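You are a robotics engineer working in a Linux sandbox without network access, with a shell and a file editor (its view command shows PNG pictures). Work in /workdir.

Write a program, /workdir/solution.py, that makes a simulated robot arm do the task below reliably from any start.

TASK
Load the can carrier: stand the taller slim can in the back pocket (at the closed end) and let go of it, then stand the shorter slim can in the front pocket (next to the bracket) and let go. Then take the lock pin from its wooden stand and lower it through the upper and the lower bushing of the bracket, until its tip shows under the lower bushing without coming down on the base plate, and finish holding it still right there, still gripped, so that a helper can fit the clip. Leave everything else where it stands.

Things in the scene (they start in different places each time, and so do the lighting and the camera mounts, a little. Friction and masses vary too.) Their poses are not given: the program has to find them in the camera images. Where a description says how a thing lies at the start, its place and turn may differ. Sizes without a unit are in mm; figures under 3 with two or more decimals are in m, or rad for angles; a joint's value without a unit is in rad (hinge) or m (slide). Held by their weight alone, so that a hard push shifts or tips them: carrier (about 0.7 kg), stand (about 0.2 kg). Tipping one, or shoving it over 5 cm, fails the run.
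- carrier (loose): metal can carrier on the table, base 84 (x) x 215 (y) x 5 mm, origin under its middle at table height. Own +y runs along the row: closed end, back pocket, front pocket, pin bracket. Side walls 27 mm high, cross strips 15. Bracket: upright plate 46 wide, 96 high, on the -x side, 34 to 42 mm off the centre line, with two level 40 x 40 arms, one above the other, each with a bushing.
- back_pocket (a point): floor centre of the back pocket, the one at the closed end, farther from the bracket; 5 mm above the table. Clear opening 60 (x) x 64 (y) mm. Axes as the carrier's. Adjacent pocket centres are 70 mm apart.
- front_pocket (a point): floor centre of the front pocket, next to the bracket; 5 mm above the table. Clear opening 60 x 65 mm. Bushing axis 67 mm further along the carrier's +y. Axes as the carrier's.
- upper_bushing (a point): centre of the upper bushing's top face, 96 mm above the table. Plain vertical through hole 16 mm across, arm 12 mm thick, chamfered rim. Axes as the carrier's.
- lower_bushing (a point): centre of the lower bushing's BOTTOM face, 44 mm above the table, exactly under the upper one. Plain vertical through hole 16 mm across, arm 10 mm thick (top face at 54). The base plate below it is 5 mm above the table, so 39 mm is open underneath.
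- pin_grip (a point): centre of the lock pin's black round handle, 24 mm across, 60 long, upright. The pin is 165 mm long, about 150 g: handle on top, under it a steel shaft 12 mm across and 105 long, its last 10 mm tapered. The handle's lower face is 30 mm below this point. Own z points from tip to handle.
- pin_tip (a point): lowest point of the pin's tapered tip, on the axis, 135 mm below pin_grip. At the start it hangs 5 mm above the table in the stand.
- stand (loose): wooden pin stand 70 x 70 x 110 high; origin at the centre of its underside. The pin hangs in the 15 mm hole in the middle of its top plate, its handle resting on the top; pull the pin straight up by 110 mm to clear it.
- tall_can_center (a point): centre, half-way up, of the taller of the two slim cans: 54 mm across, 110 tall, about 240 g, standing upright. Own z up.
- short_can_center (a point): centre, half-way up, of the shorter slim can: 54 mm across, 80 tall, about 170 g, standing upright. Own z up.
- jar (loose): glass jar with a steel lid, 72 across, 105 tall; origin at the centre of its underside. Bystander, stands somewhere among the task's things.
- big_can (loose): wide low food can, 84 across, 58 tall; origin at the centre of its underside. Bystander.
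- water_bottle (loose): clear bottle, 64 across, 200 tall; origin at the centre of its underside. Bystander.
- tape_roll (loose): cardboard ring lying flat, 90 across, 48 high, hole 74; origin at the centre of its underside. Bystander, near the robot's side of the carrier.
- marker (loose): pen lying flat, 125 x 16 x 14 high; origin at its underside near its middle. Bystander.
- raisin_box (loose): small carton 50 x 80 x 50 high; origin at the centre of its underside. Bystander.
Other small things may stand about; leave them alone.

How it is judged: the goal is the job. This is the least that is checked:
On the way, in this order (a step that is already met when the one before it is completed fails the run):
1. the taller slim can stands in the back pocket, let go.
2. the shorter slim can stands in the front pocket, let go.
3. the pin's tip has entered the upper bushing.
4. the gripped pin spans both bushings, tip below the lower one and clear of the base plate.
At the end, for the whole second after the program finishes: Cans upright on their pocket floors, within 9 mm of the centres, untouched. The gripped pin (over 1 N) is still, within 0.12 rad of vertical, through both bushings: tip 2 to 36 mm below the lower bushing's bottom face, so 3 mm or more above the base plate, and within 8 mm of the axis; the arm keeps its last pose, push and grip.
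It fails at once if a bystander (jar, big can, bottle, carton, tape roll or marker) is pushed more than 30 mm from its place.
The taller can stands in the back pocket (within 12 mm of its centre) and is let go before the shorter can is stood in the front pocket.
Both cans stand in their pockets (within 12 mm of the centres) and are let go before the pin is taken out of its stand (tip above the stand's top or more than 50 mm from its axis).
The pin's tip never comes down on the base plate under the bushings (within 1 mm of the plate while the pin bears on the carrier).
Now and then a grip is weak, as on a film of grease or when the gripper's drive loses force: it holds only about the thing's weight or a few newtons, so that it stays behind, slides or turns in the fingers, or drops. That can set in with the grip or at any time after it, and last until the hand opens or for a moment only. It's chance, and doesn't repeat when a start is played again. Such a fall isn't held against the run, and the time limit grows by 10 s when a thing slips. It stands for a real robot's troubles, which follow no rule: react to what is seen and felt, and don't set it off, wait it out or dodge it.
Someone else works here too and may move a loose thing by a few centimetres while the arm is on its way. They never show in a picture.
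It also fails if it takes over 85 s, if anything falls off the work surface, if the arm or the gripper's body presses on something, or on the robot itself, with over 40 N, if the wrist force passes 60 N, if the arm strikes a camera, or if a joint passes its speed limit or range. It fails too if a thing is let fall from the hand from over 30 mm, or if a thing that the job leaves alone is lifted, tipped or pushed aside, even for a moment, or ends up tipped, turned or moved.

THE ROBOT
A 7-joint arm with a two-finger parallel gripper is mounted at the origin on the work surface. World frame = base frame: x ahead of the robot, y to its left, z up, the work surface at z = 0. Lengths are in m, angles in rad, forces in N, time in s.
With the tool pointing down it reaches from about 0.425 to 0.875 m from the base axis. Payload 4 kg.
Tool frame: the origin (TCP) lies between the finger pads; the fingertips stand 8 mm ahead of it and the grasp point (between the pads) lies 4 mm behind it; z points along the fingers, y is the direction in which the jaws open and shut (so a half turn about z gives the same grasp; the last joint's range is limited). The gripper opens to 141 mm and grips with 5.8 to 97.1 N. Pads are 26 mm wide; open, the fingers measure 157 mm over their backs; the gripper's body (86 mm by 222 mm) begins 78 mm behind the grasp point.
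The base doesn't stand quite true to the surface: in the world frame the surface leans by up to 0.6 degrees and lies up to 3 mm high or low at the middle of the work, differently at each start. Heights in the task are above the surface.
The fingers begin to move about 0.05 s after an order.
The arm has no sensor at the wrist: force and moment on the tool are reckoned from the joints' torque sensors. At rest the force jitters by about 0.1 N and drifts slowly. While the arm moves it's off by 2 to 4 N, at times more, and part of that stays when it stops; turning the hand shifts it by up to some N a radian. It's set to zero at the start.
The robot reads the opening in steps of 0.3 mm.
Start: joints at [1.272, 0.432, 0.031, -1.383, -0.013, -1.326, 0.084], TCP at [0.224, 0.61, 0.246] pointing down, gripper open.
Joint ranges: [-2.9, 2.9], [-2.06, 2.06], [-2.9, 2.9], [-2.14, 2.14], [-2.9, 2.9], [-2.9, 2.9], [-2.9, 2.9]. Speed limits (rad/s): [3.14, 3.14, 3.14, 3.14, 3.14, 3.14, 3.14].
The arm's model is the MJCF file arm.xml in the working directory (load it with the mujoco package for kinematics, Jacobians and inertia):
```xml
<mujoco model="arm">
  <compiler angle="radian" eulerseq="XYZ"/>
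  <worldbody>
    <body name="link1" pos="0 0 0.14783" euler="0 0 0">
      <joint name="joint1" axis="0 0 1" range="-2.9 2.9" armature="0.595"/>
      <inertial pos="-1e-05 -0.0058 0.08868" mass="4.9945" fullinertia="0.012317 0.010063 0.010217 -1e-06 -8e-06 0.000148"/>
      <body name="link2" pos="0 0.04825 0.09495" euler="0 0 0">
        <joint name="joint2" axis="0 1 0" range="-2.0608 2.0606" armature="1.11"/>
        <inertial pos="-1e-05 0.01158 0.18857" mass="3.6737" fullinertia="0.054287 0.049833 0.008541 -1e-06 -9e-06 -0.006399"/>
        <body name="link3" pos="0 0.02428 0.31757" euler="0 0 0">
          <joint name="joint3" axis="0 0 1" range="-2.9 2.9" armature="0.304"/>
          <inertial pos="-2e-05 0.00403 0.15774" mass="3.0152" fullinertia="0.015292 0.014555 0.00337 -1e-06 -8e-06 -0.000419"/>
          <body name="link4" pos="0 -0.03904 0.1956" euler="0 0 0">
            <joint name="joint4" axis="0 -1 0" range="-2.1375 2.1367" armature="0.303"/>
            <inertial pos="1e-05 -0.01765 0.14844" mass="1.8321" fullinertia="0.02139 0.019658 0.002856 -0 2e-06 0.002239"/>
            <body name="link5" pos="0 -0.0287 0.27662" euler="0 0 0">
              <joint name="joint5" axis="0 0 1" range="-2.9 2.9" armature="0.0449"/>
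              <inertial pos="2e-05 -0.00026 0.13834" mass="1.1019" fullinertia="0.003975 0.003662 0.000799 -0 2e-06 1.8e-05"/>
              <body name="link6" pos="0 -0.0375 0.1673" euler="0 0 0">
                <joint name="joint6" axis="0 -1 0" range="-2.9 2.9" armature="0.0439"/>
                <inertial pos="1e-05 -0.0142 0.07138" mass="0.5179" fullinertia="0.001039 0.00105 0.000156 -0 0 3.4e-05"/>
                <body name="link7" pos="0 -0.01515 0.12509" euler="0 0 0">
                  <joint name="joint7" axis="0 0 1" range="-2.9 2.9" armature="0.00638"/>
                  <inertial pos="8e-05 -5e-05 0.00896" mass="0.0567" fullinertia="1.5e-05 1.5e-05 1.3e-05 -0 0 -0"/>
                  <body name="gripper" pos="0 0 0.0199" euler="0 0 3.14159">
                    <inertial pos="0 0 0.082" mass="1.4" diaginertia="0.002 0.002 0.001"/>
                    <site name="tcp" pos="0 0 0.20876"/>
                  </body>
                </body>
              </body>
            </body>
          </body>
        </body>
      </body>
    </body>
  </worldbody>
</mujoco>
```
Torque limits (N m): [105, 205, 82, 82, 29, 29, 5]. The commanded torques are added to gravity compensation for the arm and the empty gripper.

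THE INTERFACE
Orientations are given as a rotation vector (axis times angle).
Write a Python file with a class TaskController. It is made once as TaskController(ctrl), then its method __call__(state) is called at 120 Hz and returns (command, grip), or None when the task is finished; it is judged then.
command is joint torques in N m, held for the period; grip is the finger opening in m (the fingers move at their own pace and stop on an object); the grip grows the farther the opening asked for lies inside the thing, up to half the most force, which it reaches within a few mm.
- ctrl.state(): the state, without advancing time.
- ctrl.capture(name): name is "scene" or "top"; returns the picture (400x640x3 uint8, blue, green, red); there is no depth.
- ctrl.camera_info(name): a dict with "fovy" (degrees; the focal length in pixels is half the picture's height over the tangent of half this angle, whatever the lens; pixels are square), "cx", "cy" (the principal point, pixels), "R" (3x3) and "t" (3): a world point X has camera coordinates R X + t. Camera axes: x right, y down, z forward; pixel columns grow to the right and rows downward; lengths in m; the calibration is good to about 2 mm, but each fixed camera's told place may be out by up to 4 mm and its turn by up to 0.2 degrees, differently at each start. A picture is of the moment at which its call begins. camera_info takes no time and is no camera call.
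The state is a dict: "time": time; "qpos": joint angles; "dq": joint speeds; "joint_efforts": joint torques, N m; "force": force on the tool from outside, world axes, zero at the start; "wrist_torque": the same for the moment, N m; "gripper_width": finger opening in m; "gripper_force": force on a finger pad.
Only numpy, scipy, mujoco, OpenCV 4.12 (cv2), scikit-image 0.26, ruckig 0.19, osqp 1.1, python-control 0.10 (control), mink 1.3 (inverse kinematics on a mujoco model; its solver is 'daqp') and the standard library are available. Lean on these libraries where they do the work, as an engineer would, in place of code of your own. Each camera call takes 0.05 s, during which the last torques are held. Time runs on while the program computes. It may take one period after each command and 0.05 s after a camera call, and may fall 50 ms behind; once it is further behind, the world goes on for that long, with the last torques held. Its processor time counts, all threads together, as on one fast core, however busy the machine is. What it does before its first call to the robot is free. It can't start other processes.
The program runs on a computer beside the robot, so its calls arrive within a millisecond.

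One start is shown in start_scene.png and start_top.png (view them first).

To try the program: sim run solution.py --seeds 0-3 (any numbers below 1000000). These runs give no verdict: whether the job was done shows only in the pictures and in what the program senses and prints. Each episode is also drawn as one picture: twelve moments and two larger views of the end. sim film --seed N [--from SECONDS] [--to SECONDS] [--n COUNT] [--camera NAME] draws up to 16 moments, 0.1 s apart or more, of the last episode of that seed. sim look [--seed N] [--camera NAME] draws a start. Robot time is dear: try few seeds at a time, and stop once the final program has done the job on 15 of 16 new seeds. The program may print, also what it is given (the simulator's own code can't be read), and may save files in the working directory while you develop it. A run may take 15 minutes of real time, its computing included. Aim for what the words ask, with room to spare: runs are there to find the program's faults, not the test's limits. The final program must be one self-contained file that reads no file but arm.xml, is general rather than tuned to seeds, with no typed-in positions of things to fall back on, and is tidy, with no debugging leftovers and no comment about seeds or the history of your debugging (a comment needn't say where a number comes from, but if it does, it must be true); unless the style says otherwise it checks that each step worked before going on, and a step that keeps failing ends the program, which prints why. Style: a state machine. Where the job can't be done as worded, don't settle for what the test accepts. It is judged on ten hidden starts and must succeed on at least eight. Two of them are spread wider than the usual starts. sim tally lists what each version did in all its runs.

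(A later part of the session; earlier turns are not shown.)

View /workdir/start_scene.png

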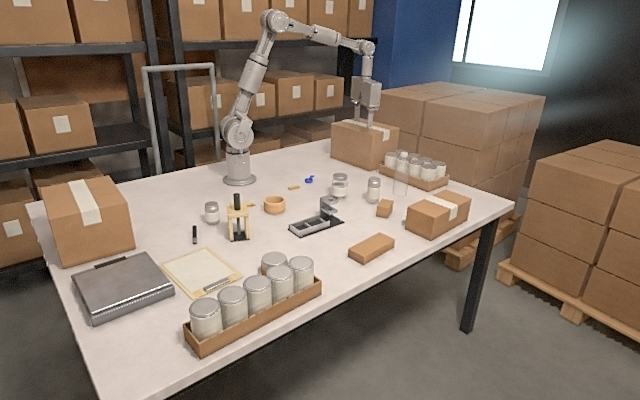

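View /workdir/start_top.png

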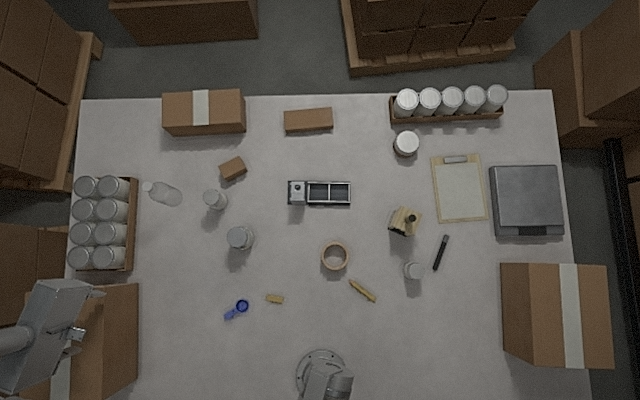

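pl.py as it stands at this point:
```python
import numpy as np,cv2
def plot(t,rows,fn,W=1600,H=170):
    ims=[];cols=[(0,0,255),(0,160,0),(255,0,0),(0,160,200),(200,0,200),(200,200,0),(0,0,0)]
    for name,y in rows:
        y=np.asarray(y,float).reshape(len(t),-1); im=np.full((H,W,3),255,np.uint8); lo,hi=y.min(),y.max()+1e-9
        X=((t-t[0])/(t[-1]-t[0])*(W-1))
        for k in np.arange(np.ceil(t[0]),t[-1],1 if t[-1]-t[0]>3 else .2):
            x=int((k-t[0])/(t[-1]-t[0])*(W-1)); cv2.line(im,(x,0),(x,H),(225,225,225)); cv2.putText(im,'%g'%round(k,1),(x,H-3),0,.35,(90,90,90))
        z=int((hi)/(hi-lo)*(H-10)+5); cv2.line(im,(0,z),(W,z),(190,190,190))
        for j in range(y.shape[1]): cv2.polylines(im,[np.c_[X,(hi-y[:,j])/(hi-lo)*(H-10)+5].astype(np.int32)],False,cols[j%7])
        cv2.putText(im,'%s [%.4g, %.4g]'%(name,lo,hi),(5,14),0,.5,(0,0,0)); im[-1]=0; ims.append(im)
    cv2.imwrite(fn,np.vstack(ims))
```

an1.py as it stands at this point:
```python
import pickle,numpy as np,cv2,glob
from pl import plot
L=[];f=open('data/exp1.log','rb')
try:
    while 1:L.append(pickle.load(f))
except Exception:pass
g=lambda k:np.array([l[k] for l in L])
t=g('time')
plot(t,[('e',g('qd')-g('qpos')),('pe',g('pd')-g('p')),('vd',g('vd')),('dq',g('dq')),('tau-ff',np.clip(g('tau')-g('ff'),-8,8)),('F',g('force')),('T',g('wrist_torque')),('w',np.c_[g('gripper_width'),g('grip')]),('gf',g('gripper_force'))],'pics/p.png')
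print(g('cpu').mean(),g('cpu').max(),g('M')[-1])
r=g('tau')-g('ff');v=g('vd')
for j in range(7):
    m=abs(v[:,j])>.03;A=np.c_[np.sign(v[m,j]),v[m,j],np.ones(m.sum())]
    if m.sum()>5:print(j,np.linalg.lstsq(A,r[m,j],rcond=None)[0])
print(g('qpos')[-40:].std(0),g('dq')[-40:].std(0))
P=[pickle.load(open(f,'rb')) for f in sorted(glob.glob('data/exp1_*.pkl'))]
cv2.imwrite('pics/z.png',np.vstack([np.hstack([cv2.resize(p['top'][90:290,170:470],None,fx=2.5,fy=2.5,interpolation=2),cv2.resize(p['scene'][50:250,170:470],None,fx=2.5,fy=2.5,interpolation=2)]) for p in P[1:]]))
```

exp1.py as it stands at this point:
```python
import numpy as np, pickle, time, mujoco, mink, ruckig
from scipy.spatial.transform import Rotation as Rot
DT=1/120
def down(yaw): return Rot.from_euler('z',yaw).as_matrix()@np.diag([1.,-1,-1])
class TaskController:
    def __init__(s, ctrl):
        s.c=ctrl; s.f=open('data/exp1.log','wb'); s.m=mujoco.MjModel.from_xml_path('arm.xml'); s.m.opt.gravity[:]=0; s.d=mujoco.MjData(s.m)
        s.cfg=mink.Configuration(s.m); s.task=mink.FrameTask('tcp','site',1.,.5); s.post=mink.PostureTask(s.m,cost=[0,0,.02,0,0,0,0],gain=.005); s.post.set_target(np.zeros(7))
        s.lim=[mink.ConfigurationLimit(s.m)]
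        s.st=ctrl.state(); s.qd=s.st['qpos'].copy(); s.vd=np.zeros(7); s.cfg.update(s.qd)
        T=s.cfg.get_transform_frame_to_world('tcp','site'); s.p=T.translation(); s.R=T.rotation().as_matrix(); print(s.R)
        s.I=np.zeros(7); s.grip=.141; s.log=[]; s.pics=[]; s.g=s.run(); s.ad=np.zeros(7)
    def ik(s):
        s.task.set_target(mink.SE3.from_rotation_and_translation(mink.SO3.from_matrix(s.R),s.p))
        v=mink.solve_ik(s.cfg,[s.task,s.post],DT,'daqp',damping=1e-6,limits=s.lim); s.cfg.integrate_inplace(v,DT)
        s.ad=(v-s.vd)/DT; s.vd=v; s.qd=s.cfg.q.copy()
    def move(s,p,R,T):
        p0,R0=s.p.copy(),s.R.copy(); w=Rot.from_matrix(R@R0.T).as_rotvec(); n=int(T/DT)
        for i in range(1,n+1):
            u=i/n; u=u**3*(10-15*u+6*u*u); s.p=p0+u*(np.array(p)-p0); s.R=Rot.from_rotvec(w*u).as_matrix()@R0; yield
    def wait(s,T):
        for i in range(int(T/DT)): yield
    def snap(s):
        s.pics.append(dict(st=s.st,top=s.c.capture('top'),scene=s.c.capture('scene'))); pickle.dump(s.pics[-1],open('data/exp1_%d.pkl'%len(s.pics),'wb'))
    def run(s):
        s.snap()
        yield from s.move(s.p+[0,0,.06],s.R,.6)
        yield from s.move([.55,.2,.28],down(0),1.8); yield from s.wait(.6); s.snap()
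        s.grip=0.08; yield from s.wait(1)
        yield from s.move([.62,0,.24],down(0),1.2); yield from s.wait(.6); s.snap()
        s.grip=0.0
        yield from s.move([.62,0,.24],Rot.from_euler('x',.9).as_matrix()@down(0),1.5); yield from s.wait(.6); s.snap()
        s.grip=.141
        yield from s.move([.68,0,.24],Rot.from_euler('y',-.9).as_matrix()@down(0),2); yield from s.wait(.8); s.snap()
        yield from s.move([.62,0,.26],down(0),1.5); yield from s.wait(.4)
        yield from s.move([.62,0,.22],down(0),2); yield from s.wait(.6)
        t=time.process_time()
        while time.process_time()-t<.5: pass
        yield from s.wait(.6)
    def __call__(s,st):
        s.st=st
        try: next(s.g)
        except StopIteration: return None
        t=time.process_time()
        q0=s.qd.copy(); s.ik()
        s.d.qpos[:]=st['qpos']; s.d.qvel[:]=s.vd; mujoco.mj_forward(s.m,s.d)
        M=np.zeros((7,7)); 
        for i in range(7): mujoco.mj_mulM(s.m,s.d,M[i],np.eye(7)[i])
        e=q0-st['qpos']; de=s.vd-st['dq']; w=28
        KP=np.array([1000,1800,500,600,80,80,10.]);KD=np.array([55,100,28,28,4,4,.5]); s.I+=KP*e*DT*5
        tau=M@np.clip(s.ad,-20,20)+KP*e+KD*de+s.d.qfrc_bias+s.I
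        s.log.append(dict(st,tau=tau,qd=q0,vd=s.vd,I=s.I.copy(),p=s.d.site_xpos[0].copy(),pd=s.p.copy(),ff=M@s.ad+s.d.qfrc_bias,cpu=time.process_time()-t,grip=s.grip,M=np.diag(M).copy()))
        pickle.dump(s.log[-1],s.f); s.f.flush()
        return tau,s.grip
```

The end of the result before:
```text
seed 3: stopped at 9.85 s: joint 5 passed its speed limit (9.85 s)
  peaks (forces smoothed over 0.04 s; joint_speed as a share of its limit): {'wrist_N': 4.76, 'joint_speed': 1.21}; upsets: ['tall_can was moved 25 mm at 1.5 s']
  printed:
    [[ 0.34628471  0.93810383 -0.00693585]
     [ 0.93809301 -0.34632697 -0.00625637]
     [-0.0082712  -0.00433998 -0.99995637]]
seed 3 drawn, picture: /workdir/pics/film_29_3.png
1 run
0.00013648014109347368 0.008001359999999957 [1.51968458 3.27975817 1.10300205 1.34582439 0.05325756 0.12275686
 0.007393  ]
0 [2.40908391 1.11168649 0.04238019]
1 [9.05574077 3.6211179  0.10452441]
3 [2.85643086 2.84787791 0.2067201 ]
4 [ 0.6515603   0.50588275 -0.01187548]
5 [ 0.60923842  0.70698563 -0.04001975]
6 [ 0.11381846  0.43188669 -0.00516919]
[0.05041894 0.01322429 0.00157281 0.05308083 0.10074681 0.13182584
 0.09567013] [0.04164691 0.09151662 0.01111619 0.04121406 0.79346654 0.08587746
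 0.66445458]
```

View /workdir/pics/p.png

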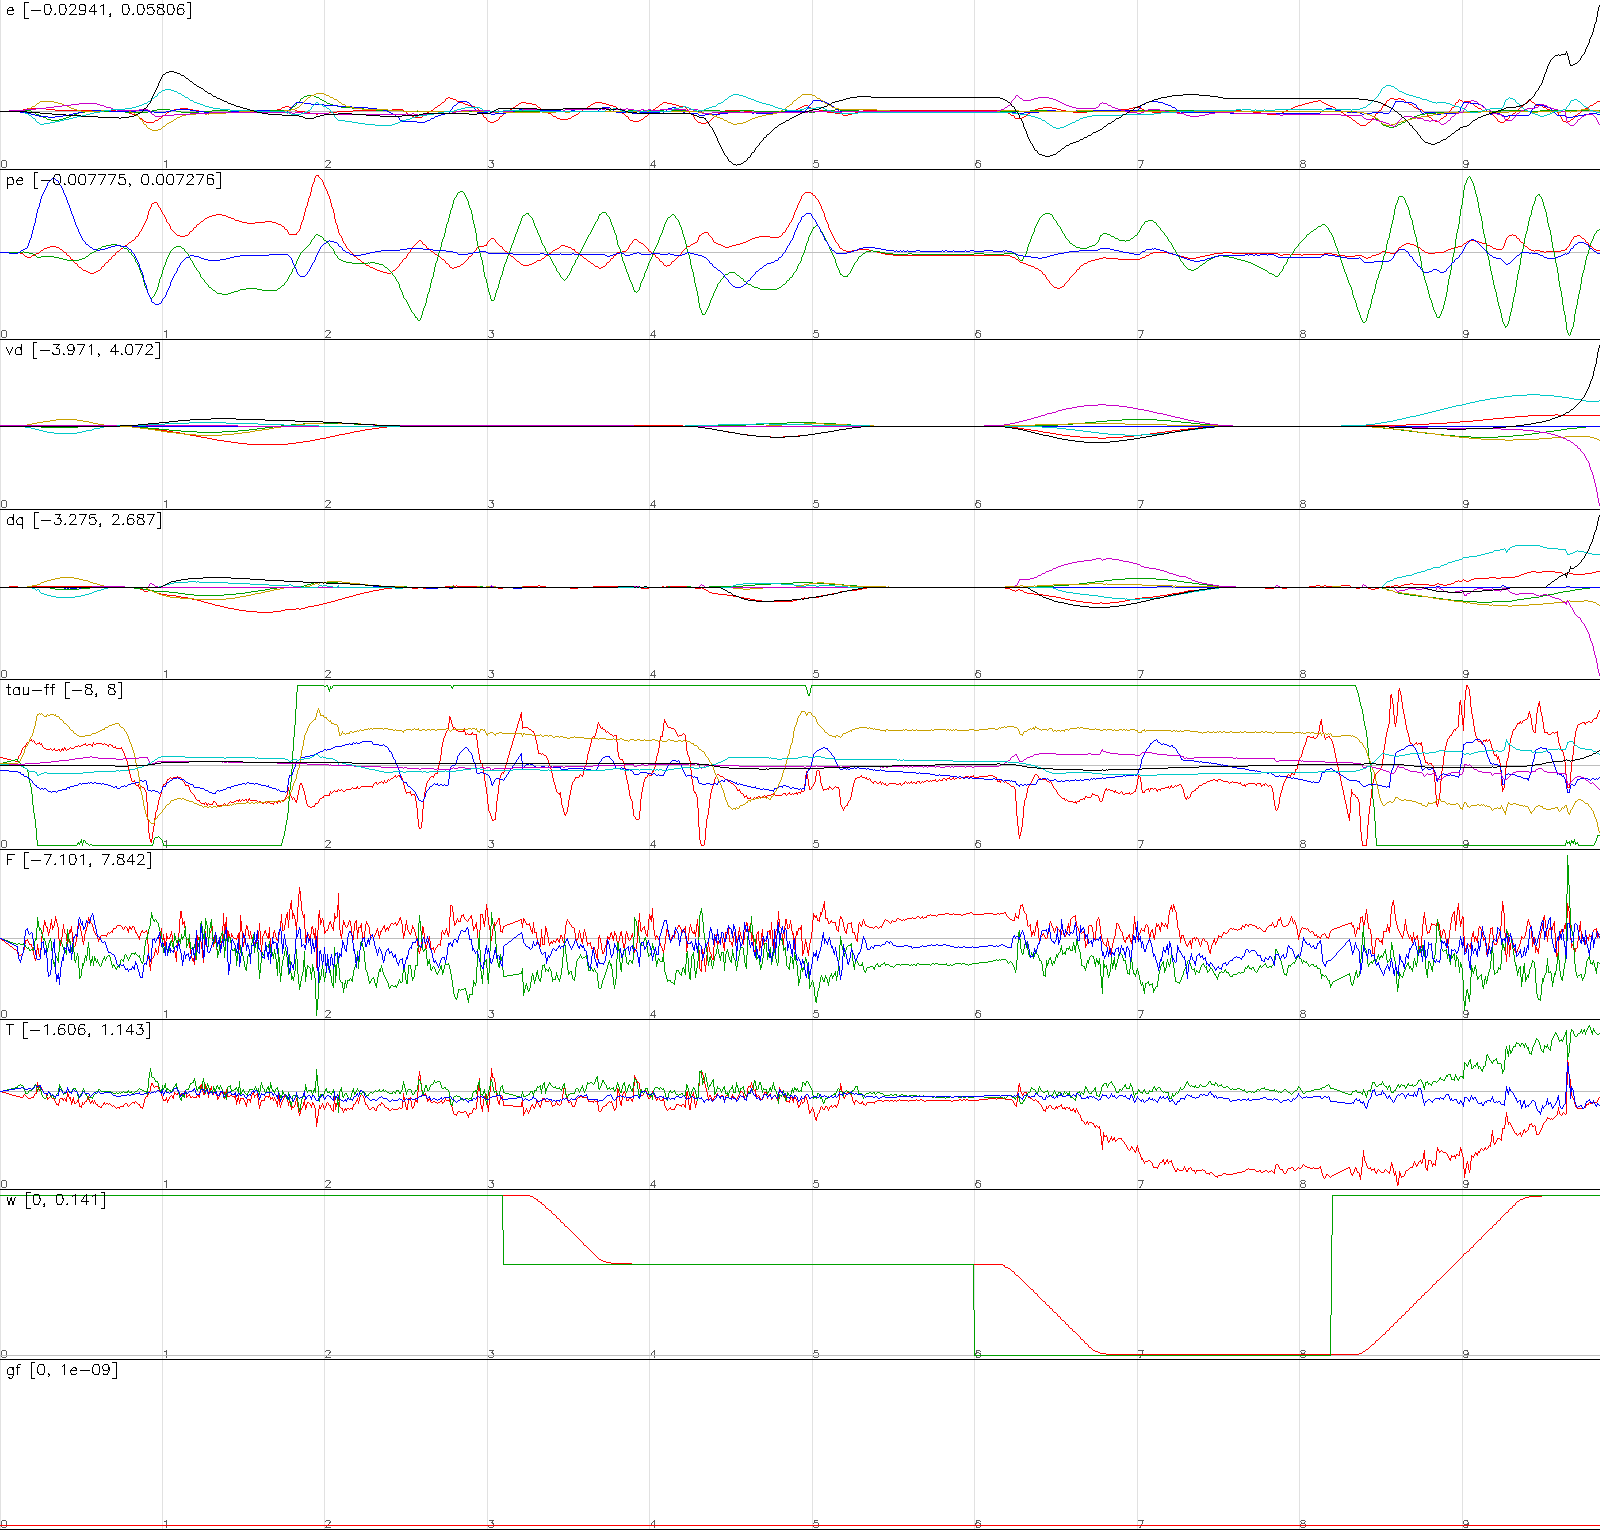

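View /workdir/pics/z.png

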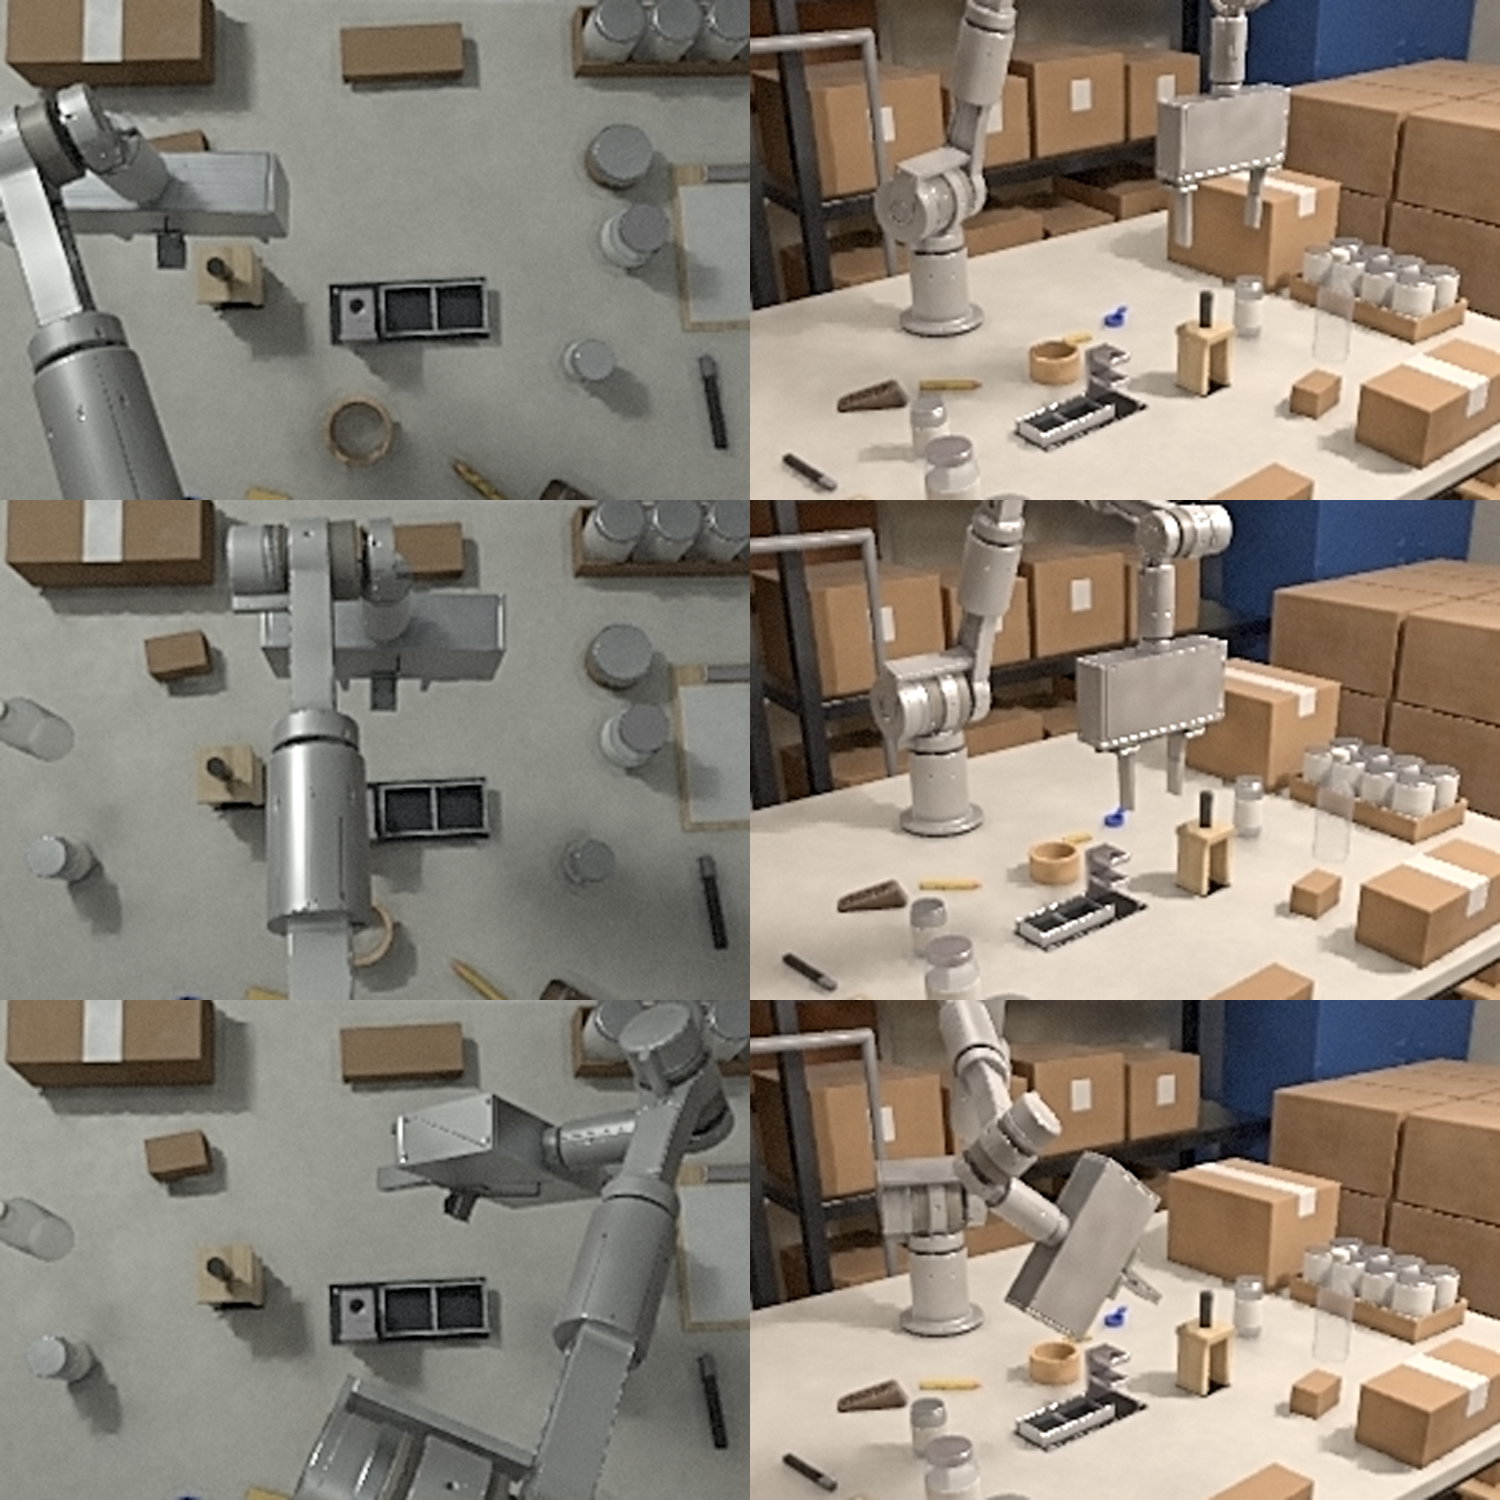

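```bash
cd /workdir; cat > an2.py <<'E'
import pickle,numpy as np,mujoco,matplotlib; matplotlib.use('Agg'); import matplotlib.pyplot as P
L=[];f=open('data/exp1.log','rb')
try:
    while 1:L.append(pickle.load(f))
except Exception:pass
L=L[2:-60]
g=lambda k:np.array([l[k] for l in L]);t=g('time');q=g('qpos');dq=g('dq');je=g('joint_efforts');tau=g('tau')
m=mujoco.MjModel.from_xml_path('arm.xml');d=mujoco.MjData(m);G=[]
for x in q: d.qpos[:]=x;mujoco.mj_forward(m,d);G.append(d.qfrc_bias.copy())
G=np.array(G)
th=np.vstack([0*dq[:1],np.cumsum((dq[1:]+dq[:-1])/2*np.diff(t)[:,None],0)])+q[0]
f,a=P.subplots(7,4,figsize=(20,16))
for j in range(7):
    a[j,0].plot(t,(th-q)[:,j]);a[j,1].plot(t,(je-G)[:,j],t,tau[:,j]);a[j,2].plot(dq[1:,j],(tau[:-1,j]+G[1:,j]-je[1:,j]),'.',ms=2);a[j,3].plot(t,(g('qd')-q)[:,j])
P.tight_layout();P.savefig('pics/p.png',dpi=90)
k=(t>5.6)&(t<5.95);print(np.diff(q[k],axis=0).std(0),dq[k].std(0),np.diff(je[k],axis=0).std(0),G[k].mean(0))
E
python an2.py
```

View /workdir/pics/p.png

```text
[1.25864873e-05 1.44441384e-05 1.42884271e-05 1.28965133e-05
 1.56207819e-05 1.59681415e-05 1.42219499e-05] [0.00116914 0.00123528 0.00089568 0.00123562 0.0012241  0.00093621
 0.00109015] [0.10493892 0.18303843 0.036064   0.05382972 0.01187977 0.01064067
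 0.00397776] [ 0.00000000e+00 -3.21833423e+01 -1.47513962e+00  1.51177326e+01
 -9.75829703e-01  2.00058239e-03 -2.23578091e-09]
```

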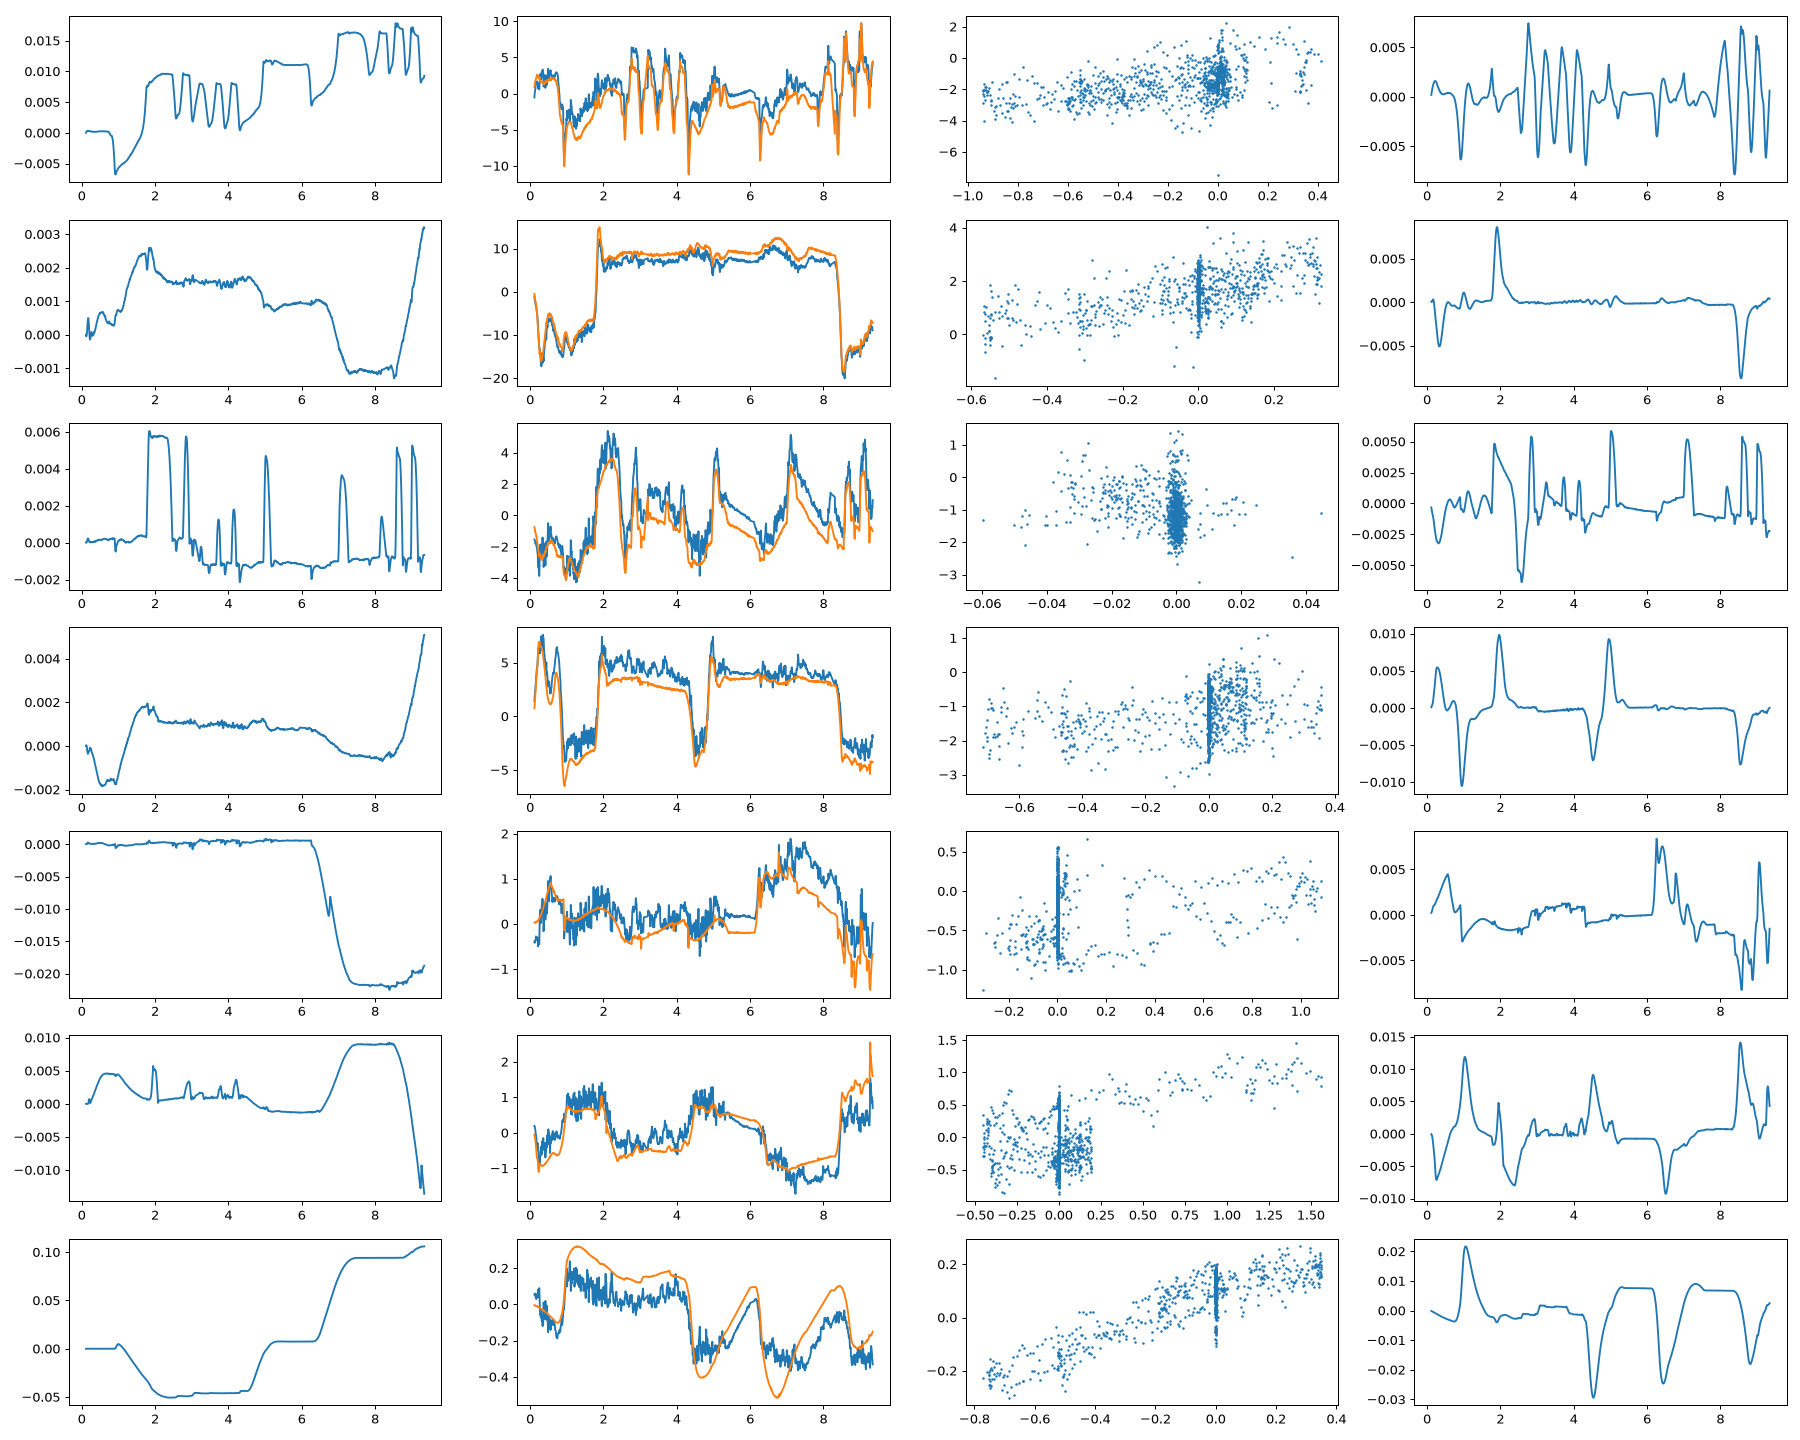

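```bash
cd /workdir; cat >> an2.py <<'E'
f,a=P.subplots(4,3,figsize=(20,13));vq=np.gradient(q,t,axis=0)
for c,(j,t0,t1) in enumerate([(0,2.2,4.3),(0,4.8,8.4),(5,1.8,4.4)]):
    k=(t>t0)&(t<t1)
    a[0,c].plot(t[k],(q-g('qd'))[k,j],t[k],(th-g('qd'))[k,j]);a[1,c].plot(t[k],(vq-g('vd'))[k,j],t[k],(dq-g('vd'))[k,j]);a[2,c].plot(t[k],tau[k,j]);a[1,c].grid()
for c,j in enumerate([0,3,6]): a[3,c].plot(vq[:,j],(dq-vq)[:,j],'.',ms=2)
P.tight_layout();P.savefig('pics/p.png',dpi=90)
E
python an2.py
```

View /workdir/pics/p.png

```text
[1.25864873e-05 1.44441384e-05 1.42884271e-05 1.28965133e-05
 1.56207819e-05 1.59681415e-05 1.42219499e-05] [0.00116914 0.00123528 0.00089568 0.00123562 0.0012241  0.00093621
 0.00109015] [0.10493892 0.18303843 0.036064   0.05382972 0.01187977 0.01064067
 0.00397776] [ 0.00000000e+00 -3.21833423e+01 -1.47513962e+00  1.51177326e+01
 -9.75829703e-01  2.00058239e-03 -2.23578091e-09]
```

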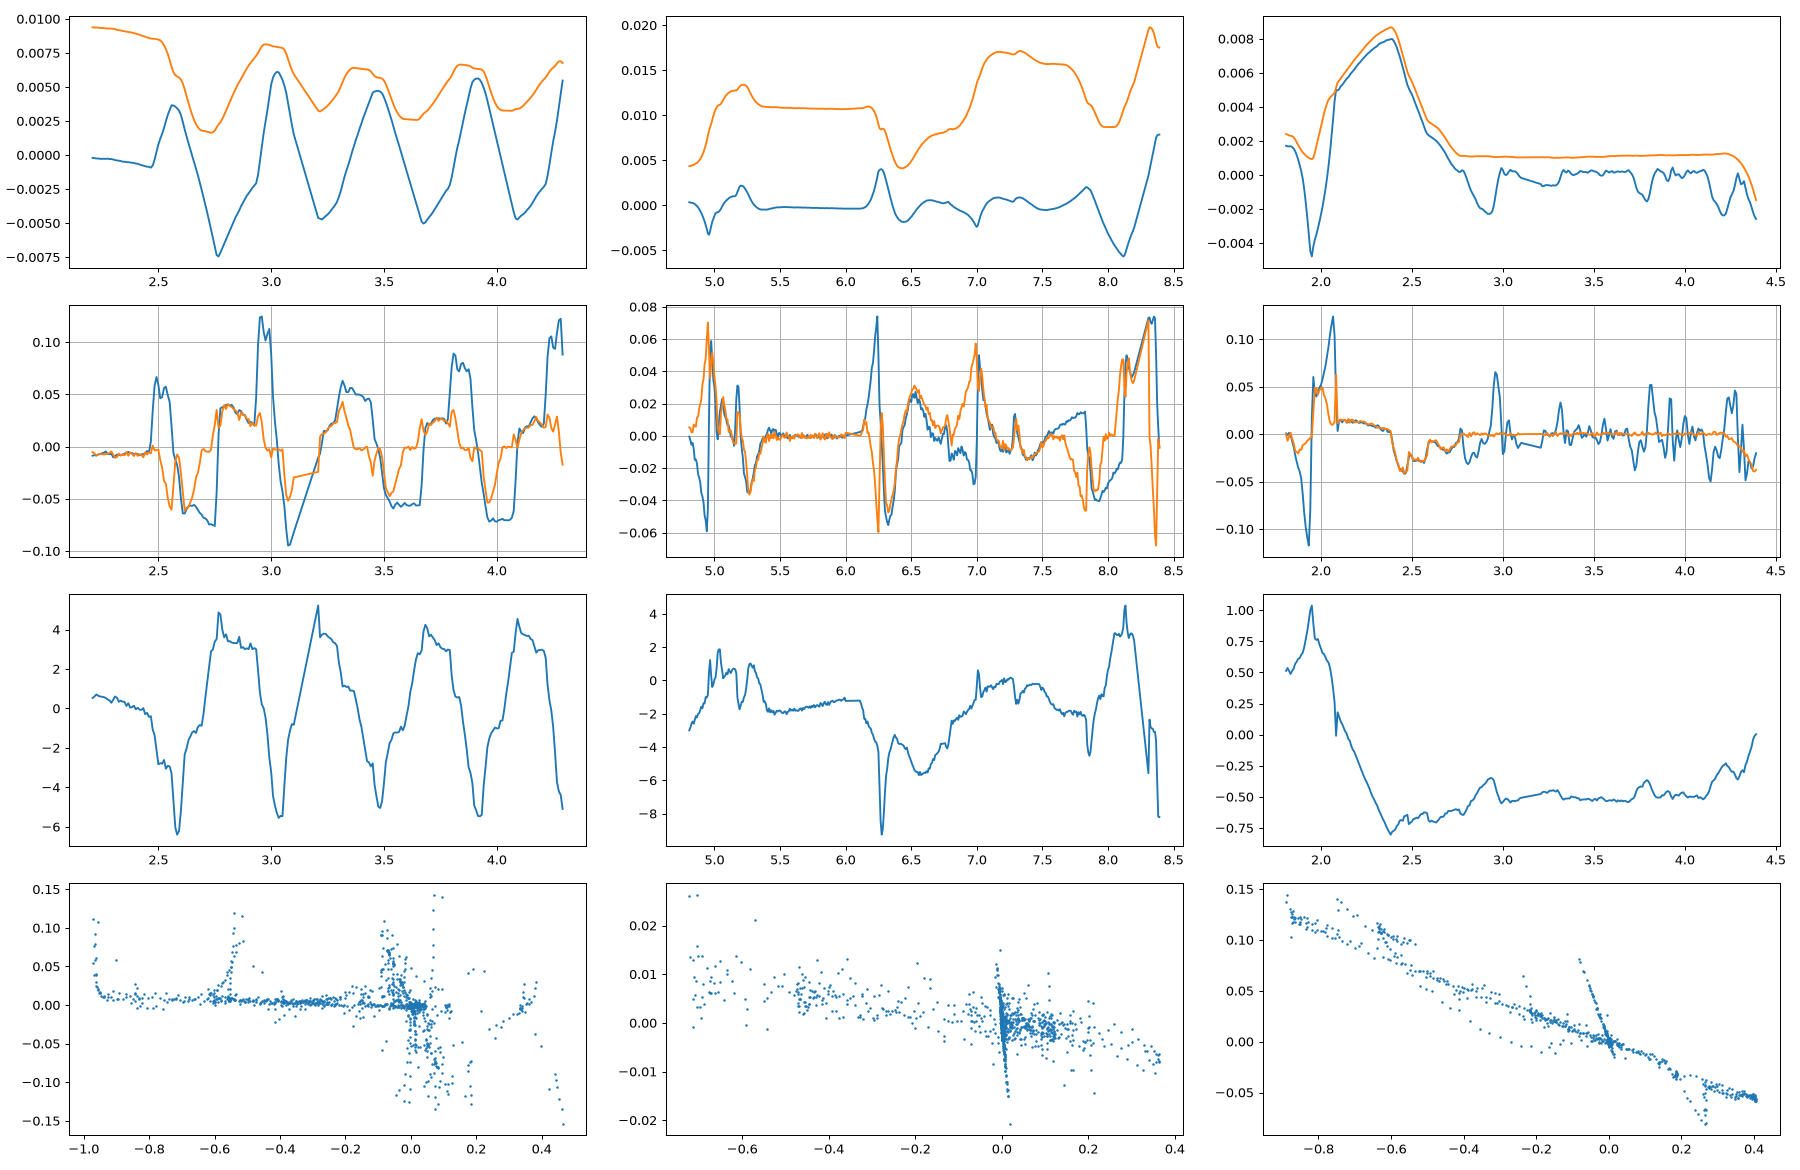

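```bash
cd /workdir; cat > lsim.py <<'E'
import numpy as np,mujoco,re,sys
from multiprocessing import Pool
DT=1/120
def model(fs):
    x=open('arm.xml').read();F=np.array([1.7,8.5,1.8,2.9,.6,.55,.12])*fs;V=[1.1,3.6,1.5,2.8,.5,.7,.43];B=[.0035,.005,.003,.005,.003,.0025,.003]
    def r(m):
        j=int(m[1])-1
        return f'<joint name="joint{j+1}" axis="{m[2]}" armature="{m[3]}" frictionloss="{F[j]}" damping="{V[j]}" solreffriction="0.004 1" solimpfriction=".99 .999 .001"/><joint axis="{m[2]}" range="{-B[j]} {B[j]}" armature="{float(m[3])*.03}" damping="0.02" solreflimit="0.005 1" solimplimit=".99 .999 .001"/>'
    x=re.sub(r'<joint name="joint(\d)" axis="([^"]*)" range="[^"]*" armature="([^"]*)"/>',r,x)
    m=mujoco.MjModel.from_xml_string(x);m.opt.timestep=DT/8;m.opt.integrator=3;return m
KD=np.array([55,100,28,28,4,4,.5]);KP=np.array([1000,1800,500,600,80,80,10.]);FR=np.array([1.7,8.5,1.8,2.9,.6,.55,.12]);VI=np.array([1.1,3.6,1.5,2.8,.5,.7,.43])
def run(P,fs=1,out=False):
    kp,kd,wl,ki,ff,fe=P
    m=model(fs);d=mujoco.MjData(m);a=mujoco.MjModel.from_xml_path('arm.xml');ad=mujoco.MjData(a);a0=mujoco.MjModel.from_xml_path('arm.xml');a0.opt.gravity[:]=0
    W=np.array([[1.2,.43,0,-1.38,0,-1.32,0],[.1,.3,0,-1.5,0,-1.33,1],[.1,.33,0,-1.75,0,-1.06,1],[.105,.335,0,-1.745,0,-1.06,1],[-.5,.6,0,-1.1,0,-1.44,0],[-.5,.62,0,-1.3,0,-1.22,0]]);Ts=[1.6,1.2,.4,1.3,1.5]
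    d.qpos[::2]=W[0];I=np.zeros(7);qp=W[0].copy();E=[];S=[];M=np.zeros((7,7))
    for k,T in enumerate(Ts):
      for i in range(int((T+.9)/DT)):
        u=min(i*DT/T,1);D=W[k+1]-W[k];qd=W[k]+D*u**3*(10-15*u+6*u*u);vd=D*30*u*u*(1-u)**2/T;acc=D*60*u*(1-u)*(1-2*u)/T/T
        q=d.qpos[::2]+d.qpos[1::2];dq=d.qvel[::2]+np.random.randn(7)*.001;vl=(q-qp)/DT;qp=q
        ad.qpos[:]=qd;ad.qvel[:]=0;mujoco.mj_forward(a,ad);pd=ad.site_xpos[0].copy()
        ad.qpos[:]=q;mujoco.mj_forward(a,ad);G=ad.qfrc_bias.copy();p=ad.site_xpos[0].copy();ad.qvel[:]=vd;mujoco.mj_forward(a0,ad)
        for j in range(7):mujoco.mj_mulM(a0,ad,M[j],np.eye(7)[j])
        e=qd-q;I=np.clip(I+ki*kp*KP*e*DT,-FR*1.0,FR*1.0);Ml=M-np.diag(a.dof_armature)
        tau=M@acc+ad.qfrc_bias+kp*KP*e+kd*KD*(vd-dq)+wl*Ml@(vd-acc*DT/2-vl)+I+VI*vd+ff*FR*np.tanh((vd+fe*e)/.01)
        d.qfrc_applied[::2]=tau+G;mujoco.mj_step(m,d,8)
        E.append(p-pd);S.append(i*DT>T+.25 or k in(1,4))
        if abs(dq).max()>5:return 99,99,99
    E=np.array(E)*1e3;S=np.array(S);n=np.linalg.norm(E,axis=1)
    if out:return E
    return np.sqrt((n[S]**2).mean()),n[S].max(),n.max()
def f(P):return P,np.mean([run(P,s) for s in(.75,1.25)],0)
if __name__=='__main__':
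    print(f((1,1,0,5,0,0)))
    r=np.random.default_rng(0);C=[(r.choice([.5,1,1.5,2,3]),r.choice([.5,.75,1]),r.choice([0,10,20,35,50,70]),r.choice([0,1,2,4]),r.choice([.6,.8]),r.choice([0,3,10])) for i in range(260)]
    R=Pool(4).map(f,C);R.sort(key=lambda x:x[1][0])
    for P,s in R[:25]:print(np.array(P),s.round(2))
E
OMP_NUM_THREADS=1 python lsim.py
```

```text
((1, 1, 0, 5, 0, 0), array([2.46179587, 5.54962225, 6.24200997]))
[ 3.   0.5 70.   4.   0.6  3. ] [0.81 1.74 1.87]
[ 1.5  0.5 70.   2.   0.8 10. ] [0.85 1.64 1.92]
[ 2.    0.75 70.    4.    0.8   3.  ] [0.86 1.78 2.06]
[ 2.    0.75 70.    4.    0.6   3.  ] [0.87 1.69 2.11]
[ 2.    0.75 70.    2.    0.8  10.  ] [0.87 1.6  2.  ]
[ 2.   1.  70.   4.   0.8  3. ] [0.9  1.84 2.21]
[ 3.    0.75 70.    2.    0.8   0.  ] [0.9  1.73 1.97]
[ 2.    0.75 70.    1.    0.8  10.  ] [0.91 1.6  1.96]
[ 3.   0.5 70.   0.   0.8  3. ] [0.91 1.81 1.96]
[ 1.    0.75 70.    4.    0.8  10.  ] [0.93 1.79 2.26]
[ 2.   1.  70.   4.   0.6  0. ] [0.94 1.86 2.23]
[ 2.    0.75 70.    2.    0.8   3.  ] [0.95 1.77 1.96]
[ 1.5  0.5 50.   4.   0.8 10. ] [0.96 1.79 2.16]
[ 2.   1.  70.   1.   0.8 10. ] [0.96 1.7  2.19]
[ 3.   1.  70.   1.   0.8  3. ] [0.99 1.67 1.97]
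[ 3.   0.5 50.   4.   0.6  3. ] [0.99 2.01 2.14]
[ 3.   0.5 50.   1.   0.8  3. ] [0.99 1.92 2.21]
[ 1.5   0.75 70.    4.    0.6   0.  ] [1.   2.05 2.27]
[ 1.5   0.75 70.    4.    0.8   0.  ] [1.   2.12 2.22]
[ 3.   1.  70.   1.   0.6  3. ] [1.01 1.76 2.06]
[ 1.5  1.  70.   2.   0.8  3. ] [1.02 2.   2.26]
[ 3.   0.5 70.   0.   0.6  3. ] [1.02 1.99 1.99]
[ 3.   0.5 50.   1.   0.6  3. ] [1.02 1.91 2.06]
[ 3.    0.75 70.    0.    0.6  10.  ] [1.02 1.76 1.85]
[ 1.5   0.75 70.    2.    0.8   3.  ] [1.03 2.   2.25]
```

```bash
cd /workdir; python - <<'E'
t=open('exp1.py').read()
a=t.index("    def snap(s):"); 
t=t[:a]+'''    def snap(s):
        s.hold=True; yield
        q0=s.st['qpos']; top=s.c.capture('top'); q1=s.c.state()['qpos']; sc=s.c.capture('scene')
        s.pics.append(dict(q_top=q0,q_scene=q1,w=s.st['gripper_width'],top=top,scene=sc))
        yield
        s.hold=False
    def run(s):
        s.hold=False; s.qp=s.st['qpos']; s.tp=-1
        yield from s.snap()
        s.grip=.09
        yield from s.move(s.p+[0,0,.03],s.R,.4)
        for p,y,T in (([.55,.2,.24],.35,1.3),([.6,0,.22],0,1),([.55,-.25,.22],-.43,1),([.72,-.1,.22],0,1),([.45,0,.22],0,1),([.6,0,.22],1.57,1.4)):
            yield from s.move(p,down(y),T); yield from s.wait(.4); yield from s.snap()
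        yield from s.move([.6,0,.18],down(1.57),1.5); yield from s.wait(.6)
        s.hold=True; yield
        t=time.process_time()
        while time.process_time()-t<.5: pass
        yield
        s.hold=False
        yield from s.wait(.6)
        tag='%08x'%(int(abs(s.c.camera_info('top')['t'][0])*1e9))
        pickle.dump(dict(log=s.log,pics=s.pics,top=s.c.camera_info('top'),scene=s.c.camera_info('scene')),open('data/c_%s.pkl'%tag,'wb')); print('TAG',tag)
    def __call__(s,st):
        s.st=st
        try: next(s.g)
        except StopIteration: return None
        t=time.process_time()
        q0=s.qd.copy(); s.ik()
        s.d.qpos[:]=st['qpos']; s.d.qvel[:]=s.vd; mujoco.mj_forward(s.m,s.d)
        M=np.zeros((7,7))
        for i in range(7): mujoco.mj_mulM(s.m,s.d,M[i],np.eye(7)[i])
        e=q0-st['qpos']; vl=(st['qpos']-s.qp)/(st['time']-s.tp); s.qp=st['qpos']; s.tp=st['time']
        KD=.7*np.array([55,100,28,28,4,4,.5]);KP=2*np.array([1000,1800,500,600,80,80,10.]);FR=np.array([1.7,8.5,1.8,2.9,.6,.55,.12]);VI=np.array([1.1,3.6,1.5,2.8,.5,.7,.43])
        s.I=np.clip(s.I+3*KP*e*DT,-FR,FR); ad=np.clip(s.ad,-20,20); v=s.vd-ad*DT/2
        tau=M@ad+s.d.qfrc_bias+KP*e+KD*(v-st['dq'])+60*(M-np.diag(s.m.dof_armature))@(v-ad*DT/2-vl)+s.I+VI*v+.7*FR*np.tanh((v+5*e)/.01)
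        if s.hold: tau=0*tau
        s.log.append(dict(st,tau=tau,qd=q0,vd=s.vd,I=s.I.copy(),p=s.d.site_xpos[0].copy(),pd=s.pp if hasattr(s,'pp') else s.p,grip=s.grip)); s.pp=s.p.copy()
        return tau,s.grip
'''
open('exp1.py','w').write(t)
E
cat > ren.py <<'E'
import re,os,sys
t=open(sys.argv[1]).read();p=sys.argv[2]
for b in re.split(r'^(?=seed \d+:)',t,flags=re.M):
    m=re.match(r'seed (\d+):.*?TAG (\w+)',b,re.S)
    if m and os.path.exists(f'data/{p}_{m[2]}.pkl'): os.rename(f'data/{p}_{m[2]}.pkl',f'data/{p}{int(m[1]):02d}.pkl')
E
sim run exp1.py --seeds 3 >o.log; cat o.log; python ren.py o.log c
python - <<'E'
import pickle,numpy as np
from pl import plot
L=pickle.load(open('data/c03.pkl','rb'))['log'];g=lambda k:np.array([l[k] for l in L])
plot(g('time'),[('e',g('qd')-g('qpos')),('pe',g('pd')-g('p')),('dq',g('dq')),('tau',g('tau')),('F',g('force')),('T',g('wrist_torque'))],'pics/p.png',H=220)
E
```

View /workdir/pics/p.png

```text
seed 3: ran (14.76 s, 0.42 s of it while the program computed)
  peaks (forces smoothed over 0.04 s; joint_speed as a share of its limit): {'wrist_N': 9.48, 'joint_speed': 0.76}; upsets: ['tall_can was moved 25 mm at 1.0 s']
  printed:
    [[ 0.34628471  0.93810383 -0.00693585]
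     [ 0.93809301 -0.34632697 -0.00625637]
     [-0.0082712  -0.00433998 -0.99995637]]
    TAG 0069dcd3
seed 3 drawn, picture: /workdir/pics/film_30_3.png
1 run
```

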